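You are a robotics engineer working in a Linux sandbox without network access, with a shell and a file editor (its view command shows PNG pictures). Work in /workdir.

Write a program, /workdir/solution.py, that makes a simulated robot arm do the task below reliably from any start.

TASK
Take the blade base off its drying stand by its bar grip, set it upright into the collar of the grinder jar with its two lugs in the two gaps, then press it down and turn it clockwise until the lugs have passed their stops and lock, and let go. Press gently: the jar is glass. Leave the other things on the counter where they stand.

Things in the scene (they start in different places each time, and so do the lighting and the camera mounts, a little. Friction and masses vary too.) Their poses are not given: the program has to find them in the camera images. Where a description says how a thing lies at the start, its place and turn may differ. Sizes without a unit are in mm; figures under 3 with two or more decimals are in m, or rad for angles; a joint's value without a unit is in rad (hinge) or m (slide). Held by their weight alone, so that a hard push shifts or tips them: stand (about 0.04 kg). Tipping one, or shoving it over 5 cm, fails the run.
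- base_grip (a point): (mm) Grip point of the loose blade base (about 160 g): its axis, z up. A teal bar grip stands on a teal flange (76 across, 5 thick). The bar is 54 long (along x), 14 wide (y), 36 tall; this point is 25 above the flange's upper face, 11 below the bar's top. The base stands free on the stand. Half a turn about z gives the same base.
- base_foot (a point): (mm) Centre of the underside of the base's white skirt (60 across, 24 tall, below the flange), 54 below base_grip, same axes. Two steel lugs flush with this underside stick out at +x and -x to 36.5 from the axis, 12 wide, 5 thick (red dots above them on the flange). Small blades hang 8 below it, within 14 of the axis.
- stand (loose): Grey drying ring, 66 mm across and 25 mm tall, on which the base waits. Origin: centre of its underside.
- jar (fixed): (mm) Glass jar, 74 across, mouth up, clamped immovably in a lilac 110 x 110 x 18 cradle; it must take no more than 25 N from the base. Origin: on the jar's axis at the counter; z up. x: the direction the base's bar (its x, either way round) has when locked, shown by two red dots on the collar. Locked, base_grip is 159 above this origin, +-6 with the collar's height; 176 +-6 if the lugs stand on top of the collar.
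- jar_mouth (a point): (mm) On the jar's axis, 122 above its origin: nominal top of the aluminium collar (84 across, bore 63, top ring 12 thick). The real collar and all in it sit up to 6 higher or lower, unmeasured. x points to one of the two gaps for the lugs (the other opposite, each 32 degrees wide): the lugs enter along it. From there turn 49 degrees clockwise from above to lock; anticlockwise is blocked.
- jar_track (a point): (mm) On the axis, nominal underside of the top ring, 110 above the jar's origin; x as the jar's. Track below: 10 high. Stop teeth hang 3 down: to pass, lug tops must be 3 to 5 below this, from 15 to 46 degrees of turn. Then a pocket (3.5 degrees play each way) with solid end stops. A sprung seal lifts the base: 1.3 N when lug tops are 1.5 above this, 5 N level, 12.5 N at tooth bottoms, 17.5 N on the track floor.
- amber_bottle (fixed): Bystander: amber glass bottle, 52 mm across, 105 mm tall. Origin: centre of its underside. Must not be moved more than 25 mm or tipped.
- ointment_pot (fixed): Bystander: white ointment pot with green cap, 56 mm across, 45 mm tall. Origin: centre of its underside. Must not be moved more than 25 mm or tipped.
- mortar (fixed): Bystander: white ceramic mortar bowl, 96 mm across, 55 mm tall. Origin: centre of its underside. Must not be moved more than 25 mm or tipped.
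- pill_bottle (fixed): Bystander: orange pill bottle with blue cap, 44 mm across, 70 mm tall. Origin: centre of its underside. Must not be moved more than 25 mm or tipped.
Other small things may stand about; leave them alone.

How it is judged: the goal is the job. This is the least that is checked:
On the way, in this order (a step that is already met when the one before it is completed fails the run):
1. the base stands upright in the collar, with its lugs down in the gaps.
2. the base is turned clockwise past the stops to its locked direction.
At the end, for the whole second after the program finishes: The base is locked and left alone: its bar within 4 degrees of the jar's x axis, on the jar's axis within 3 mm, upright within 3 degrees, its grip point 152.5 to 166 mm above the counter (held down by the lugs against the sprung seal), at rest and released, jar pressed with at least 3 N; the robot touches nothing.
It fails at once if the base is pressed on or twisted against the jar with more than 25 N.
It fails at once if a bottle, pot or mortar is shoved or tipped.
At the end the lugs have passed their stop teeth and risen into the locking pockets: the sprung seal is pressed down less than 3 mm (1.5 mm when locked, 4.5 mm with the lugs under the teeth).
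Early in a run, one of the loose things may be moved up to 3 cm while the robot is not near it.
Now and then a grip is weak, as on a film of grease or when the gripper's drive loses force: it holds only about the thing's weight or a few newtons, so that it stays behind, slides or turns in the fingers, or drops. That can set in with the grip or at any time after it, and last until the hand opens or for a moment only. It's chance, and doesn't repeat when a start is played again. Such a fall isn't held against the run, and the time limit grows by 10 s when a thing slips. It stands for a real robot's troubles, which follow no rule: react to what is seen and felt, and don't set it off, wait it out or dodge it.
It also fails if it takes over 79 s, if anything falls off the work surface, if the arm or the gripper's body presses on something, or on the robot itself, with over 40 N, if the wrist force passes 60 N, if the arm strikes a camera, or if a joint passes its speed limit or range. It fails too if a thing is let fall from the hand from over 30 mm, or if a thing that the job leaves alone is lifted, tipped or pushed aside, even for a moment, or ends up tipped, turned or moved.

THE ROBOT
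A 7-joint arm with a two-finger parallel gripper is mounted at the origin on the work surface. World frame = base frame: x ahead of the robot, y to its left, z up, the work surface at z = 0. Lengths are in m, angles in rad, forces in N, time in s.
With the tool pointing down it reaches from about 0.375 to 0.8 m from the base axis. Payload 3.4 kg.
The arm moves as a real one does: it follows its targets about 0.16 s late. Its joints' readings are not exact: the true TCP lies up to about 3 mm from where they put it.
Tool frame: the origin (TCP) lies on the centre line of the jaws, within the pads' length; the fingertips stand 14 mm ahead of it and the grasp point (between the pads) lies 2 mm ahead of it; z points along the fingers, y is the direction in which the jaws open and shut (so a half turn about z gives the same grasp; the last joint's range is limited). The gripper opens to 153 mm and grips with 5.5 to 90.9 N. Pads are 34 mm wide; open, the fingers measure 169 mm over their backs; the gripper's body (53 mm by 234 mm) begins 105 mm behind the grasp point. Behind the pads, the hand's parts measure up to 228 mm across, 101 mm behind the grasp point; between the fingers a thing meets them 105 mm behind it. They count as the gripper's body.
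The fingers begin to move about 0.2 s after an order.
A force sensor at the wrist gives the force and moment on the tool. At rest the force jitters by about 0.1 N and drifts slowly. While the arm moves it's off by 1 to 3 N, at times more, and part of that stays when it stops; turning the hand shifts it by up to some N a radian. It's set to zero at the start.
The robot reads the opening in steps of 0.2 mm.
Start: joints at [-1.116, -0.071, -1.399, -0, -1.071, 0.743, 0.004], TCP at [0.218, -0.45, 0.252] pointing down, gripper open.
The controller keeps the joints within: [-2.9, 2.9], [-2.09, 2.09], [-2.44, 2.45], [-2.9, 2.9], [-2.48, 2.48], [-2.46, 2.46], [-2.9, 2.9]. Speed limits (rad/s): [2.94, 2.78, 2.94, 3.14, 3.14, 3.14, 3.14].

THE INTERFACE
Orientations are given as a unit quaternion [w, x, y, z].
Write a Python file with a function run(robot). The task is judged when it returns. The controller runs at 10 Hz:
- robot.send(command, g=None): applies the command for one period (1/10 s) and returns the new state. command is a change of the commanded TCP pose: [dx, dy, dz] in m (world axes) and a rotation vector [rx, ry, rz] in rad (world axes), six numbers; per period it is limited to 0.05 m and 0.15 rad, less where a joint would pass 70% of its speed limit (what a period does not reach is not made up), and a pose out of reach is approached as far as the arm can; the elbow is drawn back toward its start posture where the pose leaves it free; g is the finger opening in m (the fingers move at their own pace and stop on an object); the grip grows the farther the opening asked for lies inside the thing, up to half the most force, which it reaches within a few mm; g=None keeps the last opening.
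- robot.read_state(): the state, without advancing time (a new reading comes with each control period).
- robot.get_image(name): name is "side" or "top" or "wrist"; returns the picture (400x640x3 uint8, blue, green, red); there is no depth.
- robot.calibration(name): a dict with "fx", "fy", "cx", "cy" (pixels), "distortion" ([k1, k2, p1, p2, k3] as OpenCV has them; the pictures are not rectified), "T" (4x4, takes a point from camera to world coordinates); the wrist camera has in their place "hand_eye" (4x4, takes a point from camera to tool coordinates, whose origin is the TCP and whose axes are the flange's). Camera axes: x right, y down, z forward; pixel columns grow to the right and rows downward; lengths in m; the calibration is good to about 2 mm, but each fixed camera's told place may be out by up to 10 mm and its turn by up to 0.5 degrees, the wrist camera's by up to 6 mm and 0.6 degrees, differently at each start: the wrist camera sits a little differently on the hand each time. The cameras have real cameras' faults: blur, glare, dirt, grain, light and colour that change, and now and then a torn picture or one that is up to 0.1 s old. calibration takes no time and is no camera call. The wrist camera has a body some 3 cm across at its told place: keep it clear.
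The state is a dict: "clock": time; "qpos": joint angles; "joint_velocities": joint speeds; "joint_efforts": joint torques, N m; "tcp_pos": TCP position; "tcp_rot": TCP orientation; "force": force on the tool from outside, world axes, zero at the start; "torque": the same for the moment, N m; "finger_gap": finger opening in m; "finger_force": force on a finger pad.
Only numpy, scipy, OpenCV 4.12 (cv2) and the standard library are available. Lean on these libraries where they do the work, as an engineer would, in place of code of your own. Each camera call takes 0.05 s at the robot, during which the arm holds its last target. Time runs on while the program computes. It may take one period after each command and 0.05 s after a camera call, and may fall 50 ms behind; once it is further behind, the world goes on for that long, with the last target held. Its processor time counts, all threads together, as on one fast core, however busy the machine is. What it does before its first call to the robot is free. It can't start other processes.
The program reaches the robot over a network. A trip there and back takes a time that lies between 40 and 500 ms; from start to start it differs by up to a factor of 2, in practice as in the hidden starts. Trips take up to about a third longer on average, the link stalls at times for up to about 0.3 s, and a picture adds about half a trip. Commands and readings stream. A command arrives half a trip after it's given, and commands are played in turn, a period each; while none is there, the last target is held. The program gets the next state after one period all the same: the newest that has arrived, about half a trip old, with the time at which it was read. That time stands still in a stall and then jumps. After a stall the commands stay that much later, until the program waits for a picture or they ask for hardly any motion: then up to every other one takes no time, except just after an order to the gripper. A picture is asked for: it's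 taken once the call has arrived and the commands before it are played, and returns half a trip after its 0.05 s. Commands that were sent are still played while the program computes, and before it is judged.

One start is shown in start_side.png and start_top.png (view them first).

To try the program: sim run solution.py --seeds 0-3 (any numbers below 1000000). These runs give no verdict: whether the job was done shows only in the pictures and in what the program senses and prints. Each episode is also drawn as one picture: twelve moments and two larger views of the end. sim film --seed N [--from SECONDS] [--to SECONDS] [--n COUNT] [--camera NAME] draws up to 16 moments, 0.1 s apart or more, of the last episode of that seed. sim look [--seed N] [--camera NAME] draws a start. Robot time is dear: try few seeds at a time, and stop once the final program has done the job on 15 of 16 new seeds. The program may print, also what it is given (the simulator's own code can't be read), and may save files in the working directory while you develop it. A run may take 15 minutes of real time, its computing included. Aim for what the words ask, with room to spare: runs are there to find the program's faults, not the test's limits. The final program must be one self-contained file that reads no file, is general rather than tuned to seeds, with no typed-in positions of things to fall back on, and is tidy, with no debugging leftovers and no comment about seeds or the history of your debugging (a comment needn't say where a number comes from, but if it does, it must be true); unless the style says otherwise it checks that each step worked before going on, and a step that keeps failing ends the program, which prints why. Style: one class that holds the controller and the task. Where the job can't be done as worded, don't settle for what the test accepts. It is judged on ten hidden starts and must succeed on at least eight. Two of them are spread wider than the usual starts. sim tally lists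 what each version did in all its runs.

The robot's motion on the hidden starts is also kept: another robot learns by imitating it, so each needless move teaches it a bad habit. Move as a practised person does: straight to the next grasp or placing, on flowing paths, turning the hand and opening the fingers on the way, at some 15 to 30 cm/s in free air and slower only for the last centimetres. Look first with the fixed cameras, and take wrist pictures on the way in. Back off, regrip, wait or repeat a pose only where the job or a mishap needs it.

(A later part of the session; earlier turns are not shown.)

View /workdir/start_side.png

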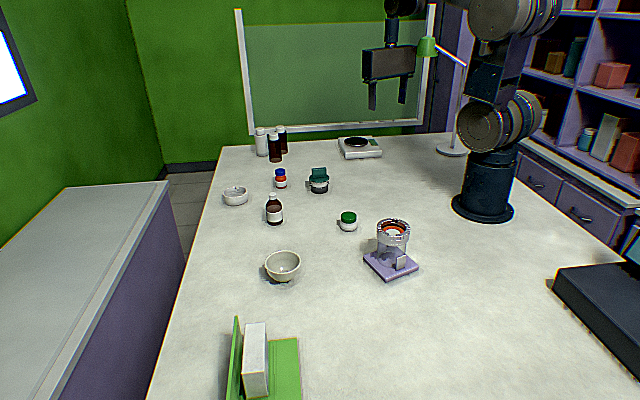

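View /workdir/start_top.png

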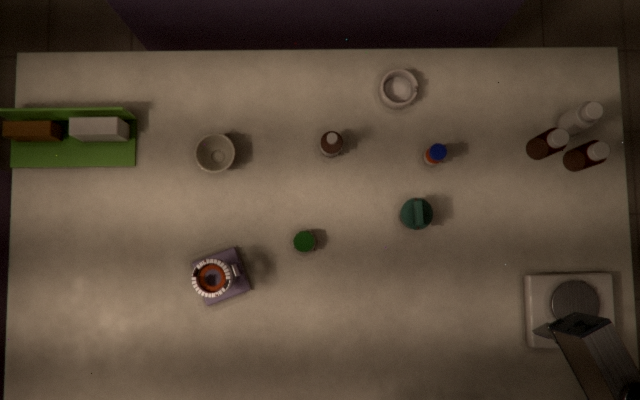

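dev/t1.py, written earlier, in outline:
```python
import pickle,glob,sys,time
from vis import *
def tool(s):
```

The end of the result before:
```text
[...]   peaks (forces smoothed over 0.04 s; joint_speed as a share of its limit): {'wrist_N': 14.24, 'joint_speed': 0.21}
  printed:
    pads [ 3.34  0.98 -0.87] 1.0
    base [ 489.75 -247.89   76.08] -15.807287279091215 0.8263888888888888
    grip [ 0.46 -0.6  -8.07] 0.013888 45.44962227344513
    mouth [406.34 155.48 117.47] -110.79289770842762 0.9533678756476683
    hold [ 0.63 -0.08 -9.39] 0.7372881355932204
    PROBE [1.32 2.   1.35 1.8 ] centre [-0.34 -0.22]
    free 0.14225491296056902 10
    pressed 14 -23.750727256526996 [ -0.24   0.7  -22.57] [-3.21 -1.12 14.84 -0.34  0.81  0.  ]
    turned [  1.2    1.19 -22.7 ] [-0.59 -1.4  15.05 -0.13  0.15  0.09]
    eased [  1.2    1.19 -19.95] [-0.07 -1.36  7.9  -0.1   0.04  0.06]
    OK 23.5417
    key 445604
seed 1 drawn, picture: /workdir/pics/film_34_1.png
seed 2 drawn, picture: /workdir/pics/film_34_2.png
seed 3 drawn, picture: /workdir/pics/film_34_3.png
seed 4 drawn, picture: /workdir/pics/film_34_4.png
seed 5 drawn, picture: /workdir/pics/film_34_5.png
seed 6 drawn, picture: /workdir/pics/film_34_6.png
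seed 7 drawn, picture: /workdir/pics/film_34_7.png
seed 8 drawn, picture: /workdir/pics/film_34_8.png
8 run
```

```bash
cd /workdir/dev; cat > t6.py <<'E'
from t1 import *
keys=[411610,426696,439095,413349,423746,448893,407285,445604]
out=[]
for k in keys:
    d=pickle.load(open('/workdir/data/r_%d.pkl'%k,'rb'));c=d['cal']['wrist']; sh=d['shots']
    F,a=locate_pads(make_view(sh[0][1],c,c['hand_eye']),.153); H=np.linalg.inv(F)@c['hand_eye']
    B,J=survey(make_view(sh[1][1],d['cal']['top'],d['cal']['top']['T']))
    T=tool(sh[3][2]); v=make_view(sh[3][1],c,T@H); G=T@HAND_DOWN@pose((0,0,.008))
    Hd,a=fit_edges(v,held_edges(v,G),G,(3*MM,1*MM,3*MM,0,0,0)); J,a=locate_collar(v,J,35)
    out.append(np.vstack([crop(v,held_edges(v,G),Hd,80,3),crop(v,collar_edges(),J,80,3)]))
    L=[s for _,_,s in d['log']]; i=np.argmax([s['force'][2]>11 for s in L])
    print(k,[(round(s['tcp_pos'][2]/MM,1).item(),round(s['force'][2],1).item()) for s in L[i-14:i+3]]); print('  ff',np.unique(np.round([s['finger_force'] for s in L])), 'vel',np.abs(sh[3][2]['joint_velocities']).max(),np.abs(sh[2][2]['joint_velocities']).max())
cv2.imwrite('/workdir/pics/m.png',np.vstack([np.hstack(out[:4]),np.hstack(out[4:])]))
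d=pickle.load(open('/workdir/data/r_407285.pkl','rb'))
for c,g,s in d['log'][70:150]: print(round(s['clock'],2),c[:3]/MM,s['tcp_pos']/MM,s['force'],s['torque'])
E
python3 t6.py
```

View /workdir/pics/m.png

```text
411610 [(156.9, -1.8), (156.9, -1.8), (156.4, -1.6), (154.4, -1.7), (151.8, -2.1), (149.7, -2.1), (148.5, 0.1), (148.1, 1.1), (147.5, 2.8), (146.8, 4.5), (145.9, 6.4), (145.3, 8.1), (144.7, 9.4), (144.2, 10.6), (143.9, 11.2), (143.7, 11.8), (143.6, 12.1)]
  ff [ 0. 45.] vel 0.010710276175027827 0.011180990500311752
426696 [(155.5, -2.2), (153.1, -1.9), (150.6, -1.9), (148.9, -2.2), (148.2, 0.5), (147.8, 1.4), (147.2, 3.2), (146.4, 5.1), (145.6, 6.9), (145.0, 6.9), (144.2, 7.2), (143.6, 7.8), (143.2, 8.9), (142.7, 10.0), (142.3, 11.0), (141.9, 11.8), (141.9, 11.9)]
  ff [ 0.  2.  3.  4. 45. 46. 47. 48. 49. 50.] vel 0.009788243372926046 0.006454849461553128
439095 [(156.7, -1.9), (156.6, -1.8), (156.5, -2.1), (156.5, -2.0), (156.5, -1.8), (156.5, -1.8), (155.3, -1.6), (153.0, -1.7), (150.5, 0.5), (149.0, 4.0), (148.3, 5.7), (147.7, 7.1), (147.0, 8.7), (146.4, 10.3), (145.9, 11.4), (145.5, 12.1), (145.4, 12.5)]
  ff [ 0. 45.] vel 0.0032247108513855944 0.007508856071173566
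413349 [(155.3, -2.1), (155.2, -1.6), (155.0, -1.6), (154.9, -1.6), (154.9, -1.5), (155.0, -1.5), (154.6, -1.2), (152.8, -1.5), (150.2, -1.7), (148.3, 4.3), (147.3, 6.6), (146.7, 8.2), (146.1, 9.5), (145.5, 10.9), (145.2, 11.8), (145.0, 12.2), (144.8, 12.3)]
  ff [ 0. 45.] vel 0.009879606489704356 0.011867506210756022
423746 [(157.6, -2.7), (157.6, -2.7), (157.6, -1.8), (157.5, -1.9), (157.2, -2.0), (157.2, -2.0), (157.2, -1.9), (157.0, -1.6), (155.4, -1.8), (152.9, 1.1), (151.0, 5.1), (150.0, 7.5), (149.4, 9.0), (148.8, 10.5), (148.3, 11.4), (148.2, 11.9), (148.1, 12.1)]
  ff [ 0. 45.] vel 0.005569194680720837 0.01004952932979042
448893 [(151.6, -1.7), (151.6, -1.7), (151.5, -1.5), (150.5, -1.7), (148.2, -1.6), (145.7, -1.3), (143.7, -1.8), (142.8, 0.4), (142.4, 1.5), (141.8, 3.3), (141.0, 5.3), (140.2, 7.2), (139.6, 8.4), (139.0, 10.1), (138.4, 11.5), (138.0, 12.2), (137.8, 12.7)]
  ff [ 0.  2. 45.] vel 0.0021751550629213402 0.006422264069809617
407285 [(155.2, -1.7), (155.1, -1.5), (155.0, -1.5), (154.9, -1.5), (154.9, -1.1), (154.6, -1.1), (153.0, -1.0), (150.5, -0.8), (148.2, 1.2), (147.1, 3.6), (146.4, 5.1), (145.7, 6.7), (145.1, 8.4), (144.4, 9.8), (143.8, 11.6), (143.2, 12.7), (142.9, 13.5)]
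  ff [ 0. 45.] vel 0.006008370558831326 0.0066121051878597235
445604 [(153.1, -1.4), (153.0, -1.2), (153.1, -1.4), (153.1, -1.4), (152.9, -1.1), (151.1, -1.1), (148.6, -1.4), (146.1, -1.6), (144.9, 1.9), (144.4, 3.2), (143.9, 4.7), (143.0, 6.8), (142.3, 8.3), (141.7, 9.9), (141.2, 11.4), (140.8, 12.1), (140.6, 12.5)]
  ff [ 0. 45.] vel 0.004945818430070024 0.006386119876978978
8.08 [ -1.42  11.08 -12.45] [465.47 183.56 204.42] [-1.52  0.28 -1.22] [-0.01  0.03 -0.02]
8.18 [ -0.13   0.98 -12.57] [463.37 202.   203.27] [-1.56  0.58 -1.57] [ 0.04  0.06 -0.01]
8.28 [-0.    0.03 -5.84] [461.74 218.28 198.24] [-1.09  0.88 -0.7 ] [ 0.14  0.05 -0.01]
8.38 [-0.    0.   -0.79] [460.58 227.   187.18] [-1.06  1.67 -1.98] [ 0.18 -0.   -0.02]
8.48 [ 0.   0.  -1.2] [457.97 227.3  174.86] [-1.23  0.28 -2.93] [-0.02  0.03 -0.01]
8.58 [ 0.    0.   -0.84] [456.86 226.53 168.66] [-1.49  0.14 -2.29] [-0.    0.07 -0.02]
8.68 [ 0.    0.   -0.59] [458.37 227.03 168.31] [-1.06  0.2  -1.67] [ 0.    0.01 -0.01]
8.78 [ 0.2  -0.04 -0.41] [459.64 227.58 168.54] [-1.15  0.03 -1.66] [ 0.01  0.02 -0.01]
8.88 [-0.01 -0.14 -0.3 ] [460.27 227.78 168.46] [-1.05  0.04 -1.64] [ 0.02  0.02 -0.02]
8.98 [-0.11 -0.17 -0.3 ] [460.27 227.72 167.7 ] [-0.99  0.38 -1.67] [ 0.01  0.03 -0.01]
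9.08 [-0.11 -0.16 -0.3 ] [459.99 227.56 166.73] [-1.19  0.39 -1.8 ] [ 0.01  0.03 -0.02]
9.18 [-0.06 -0.13 -0.3 ] [459.76 227.43 166.07] [-1.06  0.27 -1.75] [ 0.02  0.02 -0.01]
9.28 [-0.03 -0.11 -0.3 ] [459.58 227.32 165.55] [-1.08  0.15 -1.7 ] [ 0.    0.03 -0.02]
9.38 [ 0.   -0.09 -0.3 ] [459.4  227.23 165.09] [-1.39  0.2  -1.59] [ 0.02  0.03 -0.02]
9.48 [ 0.03 -0.08 -0.3 ] [459.23 227.13 164.62] [-1.31  0.06 -1.59] [ 0.01  0.03 -0.01]
9.58 [ 0.06 -0.06 -0.3 ] [459.19 227.11 164.37] [-1.21  0.22 -1.71] [ 0.01  0.02 -0.02]
9.68 [ 0.   0.  -0.3] [459.24 227.08 164.24] [-1.18  0.18 -1.48] [ 0.01  0.03 -0.01]
9.78 [ 0.   0.  -0.3] [459.34 226.97 164.08] [-1.3   0.3  -1.68] [ 0.    0.02 -0.02]
9.88 [ 0.   0.  -0.3] [459.43 226.86 163.84] [-1.14  0.1  -1.51] [ 0.01  0.02 -0.02]
9.98 [ 0.   0.  -0.3] [459.46 226.81 163.59] [-1.1   0.14 -1.66] [ 0.01  0.03 -0.02]
10.08 [ 0.   0.  -0.3] [459.48 226.8  163.34] [-1.03  0.2  -1.63] [ 0.02  0.02 -0.01]
10.18 [ 0.   0.  -0.3] [459.49 226.8  163.08] [-1.35  0.18 -1.67] [ 0.01  0.03 -0.01]
10.28 [ 0.   0.  -0.3] [459.51 226.8  162.84] [-1.17  0.25 -1.62] [ 0.01  0.03 -0.02]
10.38 [ 0.   0.  -0.3] [459.52 226.81 162.6 ] [-1.27  0.05 -1.63] [ 0.01  0.03 -0.01]
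10.48 [ 0.   0.  -0.3] [459.54 226.81 162.35] [-1.24  0.19 -1.6 ] [ 0.01  0.03 -0.01]
10.58 [ 0.   0.  -0.4] [459.54 226.81 162.06] [-1.26  0.31 -1.58] [ 0.01  0.04 -0.02]
10.68 [ 0.    0.   -0.68] [459.51 226.8  161.65] [-1.38  0.25 -1.5 ] [ 0.01  0.03 -0.02]
10.78 [ 0.    0.   -1.15] [459.49 226.79 161.2 ] [-1.34  0.09 -1.62] [ 0.02  0.03 -0.01]
10.88 [ 0.    0.   -1.95] [459.51 226.79 160.68] [-1.32  0.2  -1.46] [ 0.01  0.02 -0.02]
10.98 [ 0.  0. -2.] [459.55 226.81 159.88] [-1.03  0.34 -1.51] [ 0.    0.02 -0.02]
11.07 [0. 0. 0.] [459.59 226.83 158.67] [-0.97  0.31 -1.61] [ 0.01  0.02 -0.01]
11.18 [0. 0. 0.] [459.47 226.78 156.6 ] [-1.35  0.13 -1.57] [ 0.01  0.02 -0.02]
11.28 [0. 0. 0.] [459.1  226.59 155.02] [-1.24  0.   -1.89] [ 0.    0.03 -0.01]
11.37 [0. 0. 0.] [459.11 226.6  154.72] [-1.17  0.05 -1.8 ] [ 0.    0.03 -0.02]
11.37 [-0.17 -0.18  0.  ] [459.11 226.6  154.72] [-1.17  0.05 -1.8 ] [ 0.    0.03 -0.02]
11.37 [-0.17 -0.18  0.  ] [459.11 226.6  154.72] [-1.17  0.05 -1.8 ] [ 0.    0.03 -0.02]
11.68 [-0.17 -0.18  0.  ] [459.28 226.68 154.74] [-1.03 -0.12 -1.64] [ 0.01  0.02 -0.01]
11.78 [-0.17 -0.18  0.  ] [459.28 226.68 154.74] [-0.97 -0.04 -1.72] [ 0.01  0.03 -0.01]
11.88 [-0.17 -0.18  0.  ] [459.35 226.64 154.74] [-1.15  0.11 -1.64] [ 0.01  0.02 -0.  ]
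11.93 [-0.17 -0.18  0.  ] [459.4  226.63 154.74] [-0.88 -0.01 -1.79] [ 0.    0.03 -0.02]
12.08 [-0.17 -0.18  0.  ] [459.63 226.58 155.17] [-0.98  0.   -1.66] [ 0.01  0.01 -0.02]
12.18 [-0.17 -0.18  0.  ] [459.48 226.41 155.26] [-0.91  0.01 -1.71] [ 0.01  0.01 -0.02]
12.28 [-0.17 -0.18  0.  ] [459.02 226.09 155.14] [-0.89  0.03 -1.83] [-0.01  0.02 -0.01]
12.38 [-0.17 -0.18  0.  ] [458.76 225.88 155.06] [-1.05  0.79 -1.59] [ 0.17  0.   -0.02]
12.48 [-0.17 -0.18  0.  ] [458.76 225.83 155.1 ] [-0.8   1.57 -2.02] [ 0.41 -0.07 -0.02]
12.58 [-0.17 -0.18  0.  ] [458.74 225.78 155.15] [-0.5   2.5  -2.38] [ 0.72 -0.17 -0.01]
12.68 [2.07 2.17 0.  ] [458.72 225.73 155.18] [ 0.09  4.1  -2.64] [ 1.09 -0.29 -0.03]
12.78 [0. 0. 0.] [458.68 225.7  155.21] [ 0.88  4.89 -2.81] [ 1.32 -0.52 -0.  ]
12.88 [0. 0. 0.] [458.65 225.67 155.25] [ 1.24  5.44 -2.86] [ 1.48 -0.63 -0.01]
12.98 [0. 0. 0.] [458.62 225.65 155.3 ] [ 1.46  5.65 -2.89] [ 1.53 -0.69  0.01]
13.08 [0.17 0.18 0.  ] [458.73 225.7  155.21] [-0.24  4.37 -0.77] [ 1.16 -0.21 -0.03]
13.18 [-1.   -1.05  0.  ] [458.85 225.83 155.11] [-0.68  1.38 -1.17] [ 0.33 -0.11 -0.02]
13.28 [0. 0. 0.] [458.94 225.88 154.9 ] [-0.86  0.51 -1.54] [ 0.12 -0.02 -0.01]
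13.38 [0. 0. 0.] [458.96 225.97 154.74] [-1.1   0.06 -1.84] [ 0.01  0.01 -0.02]
13.47 [0. 0. 0.] [458.92 226.   154.8 ] [-1.06  0.17 -1.66] [ 0.01  0.01 -0.02]
13.58 [ 0.18 -0.17  0.  ] [458.74 225.92 154.96] [-0.73  0.92 -1.9 ] [ 0.25 -0.06 -0.03]
13.68 [ 0.18 -0.17  0.  ] [458.72 225.91 155.03] [-0.91  0.91 -1.85] [ 0.24 -0.05 -0.02]
13.78 [ 0.18 -0.17  0.  ] [458.73 225.91 155.05] [-1.04  0.66 -1.77] [ 0.18 -0.01 -0.02]
13.88 [ 0.18 -0.17  0.  ] [458.74 225.92 155.05] [-1.01  0.49 -1.59] [ 0.12  0.   -0.01]
13.98 [ 0.18 -0.17  0.  ] [458.74 225.92 155.04] [-1.04  0.57 -1.64] [ 0.13  0.   -0.01]
14.08 [ 0.18 -0.17  0.  ] [458.87 225.82 155.05] [-0.98  1.43 -1.74] [ 0.36 -0.02 -0.01]
14.18 [ 0.18 -0.17  0.  ] [459.14 225.67 155.06] [-1.03  3.08 -1.44] [ 0.88 -0.02 -0.04]
14.28 [ 0.18 -0.17  0.  ] [459.22 225.61 155.09] [-1.28  3.79 -1.83] [ 1.07  0.02 -0.03]
14.38 [-1.45  1.38  0.  ] [459.41 225.54 155.12] [-1.84  4.71 -1.79] [ 1.32  0.22 -0.05]
14.48 [0. 0. 0.] [459.6  225.5  155.11] [-2.5   5.8  -1.44] [ 1.57  0.37 -0.06]
14.58 [0. 0. 0.] [459.68 225.49 155.09] [-2.72  5.78 -1.06] [ 1.58  0.44 -0.05]
14.68 [0. 0. 0.] [459.63 225.57 155.08] [-1.01  2.47 -2.22] [ 0.7  -0.05 -0.  ]
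14.78 [-0.18  0.17  0.  ] [459.5  225.62 155.06] [-0.73  2.02 -1.73] [ 0.57 -0.13  0.  ]
14.88 [-0.18  0.17  0.  ] [459.29 225.66 155.03] [-0.46  1.65 -1.58] [ 0.48 -0.17 -0.01]
14.98 [-0.18  0.17  0.  ] [459.12 225.72 155.01] [-0.36  1.21 -1.78] [ 0.39 -0.17 -0.01]
15.08 [-0.18  0.17  0.  ] [458.9  225.8  155.01] [-0.26  1.14 -1.57] [ 0.34 -0.21 -0.01]
15.18 [-0.18  0.17  0.  ] [458.59 225.94 155.01] [-0.48  1.1  -1.85] [ 0.27 -0.15 -0.  ]
15.22 [-0.18  0.17  0.  ] [458.44 226.01 154.99] [-0.45  0.75 -1.74] [ 0.23 -0.12 -0.01]
15.38 [-0.18  0.17  0.  ] [458.27 226.22 155.07] [ 1.05  0.45 -1.76] [ 0.14 -0.6   0.  ]
15.48 [ 1.22 -1.16  0.  ] [458.15 226.44 155.14] [ 1.5   0.49 -1.79] [ 0.16 -0.7   0.  ]
15.58 [0. 0. 0.] [458.04 226.67 155.16] [ 1.49  0.48 -1.8 ] [ 0.12 -0.75  0.01]
15.68 [0. 0. 0.] [457.96 226.85 155.16] [ 1.97  0.3  -1.59] [ 0.05 -0.87  0.01]
15.78 [0. 0. 0.] [457.99 226.78 155.15] [ 1.39  1.57 -1.7 ] [ 0.42 -0.68 -0.03]
15.88 [0. 0. 0.] [458.15 226.42 155.08] [ 0.78  1.68 -1.46] [ 0.44 -0.54 -0.04]
15.97 [ 0.01  0.   -2.  ] [458.28 226.2  154.98] [ 0.1   1.19 -1.47] [ 0.29 -0.36 -0.02]
```

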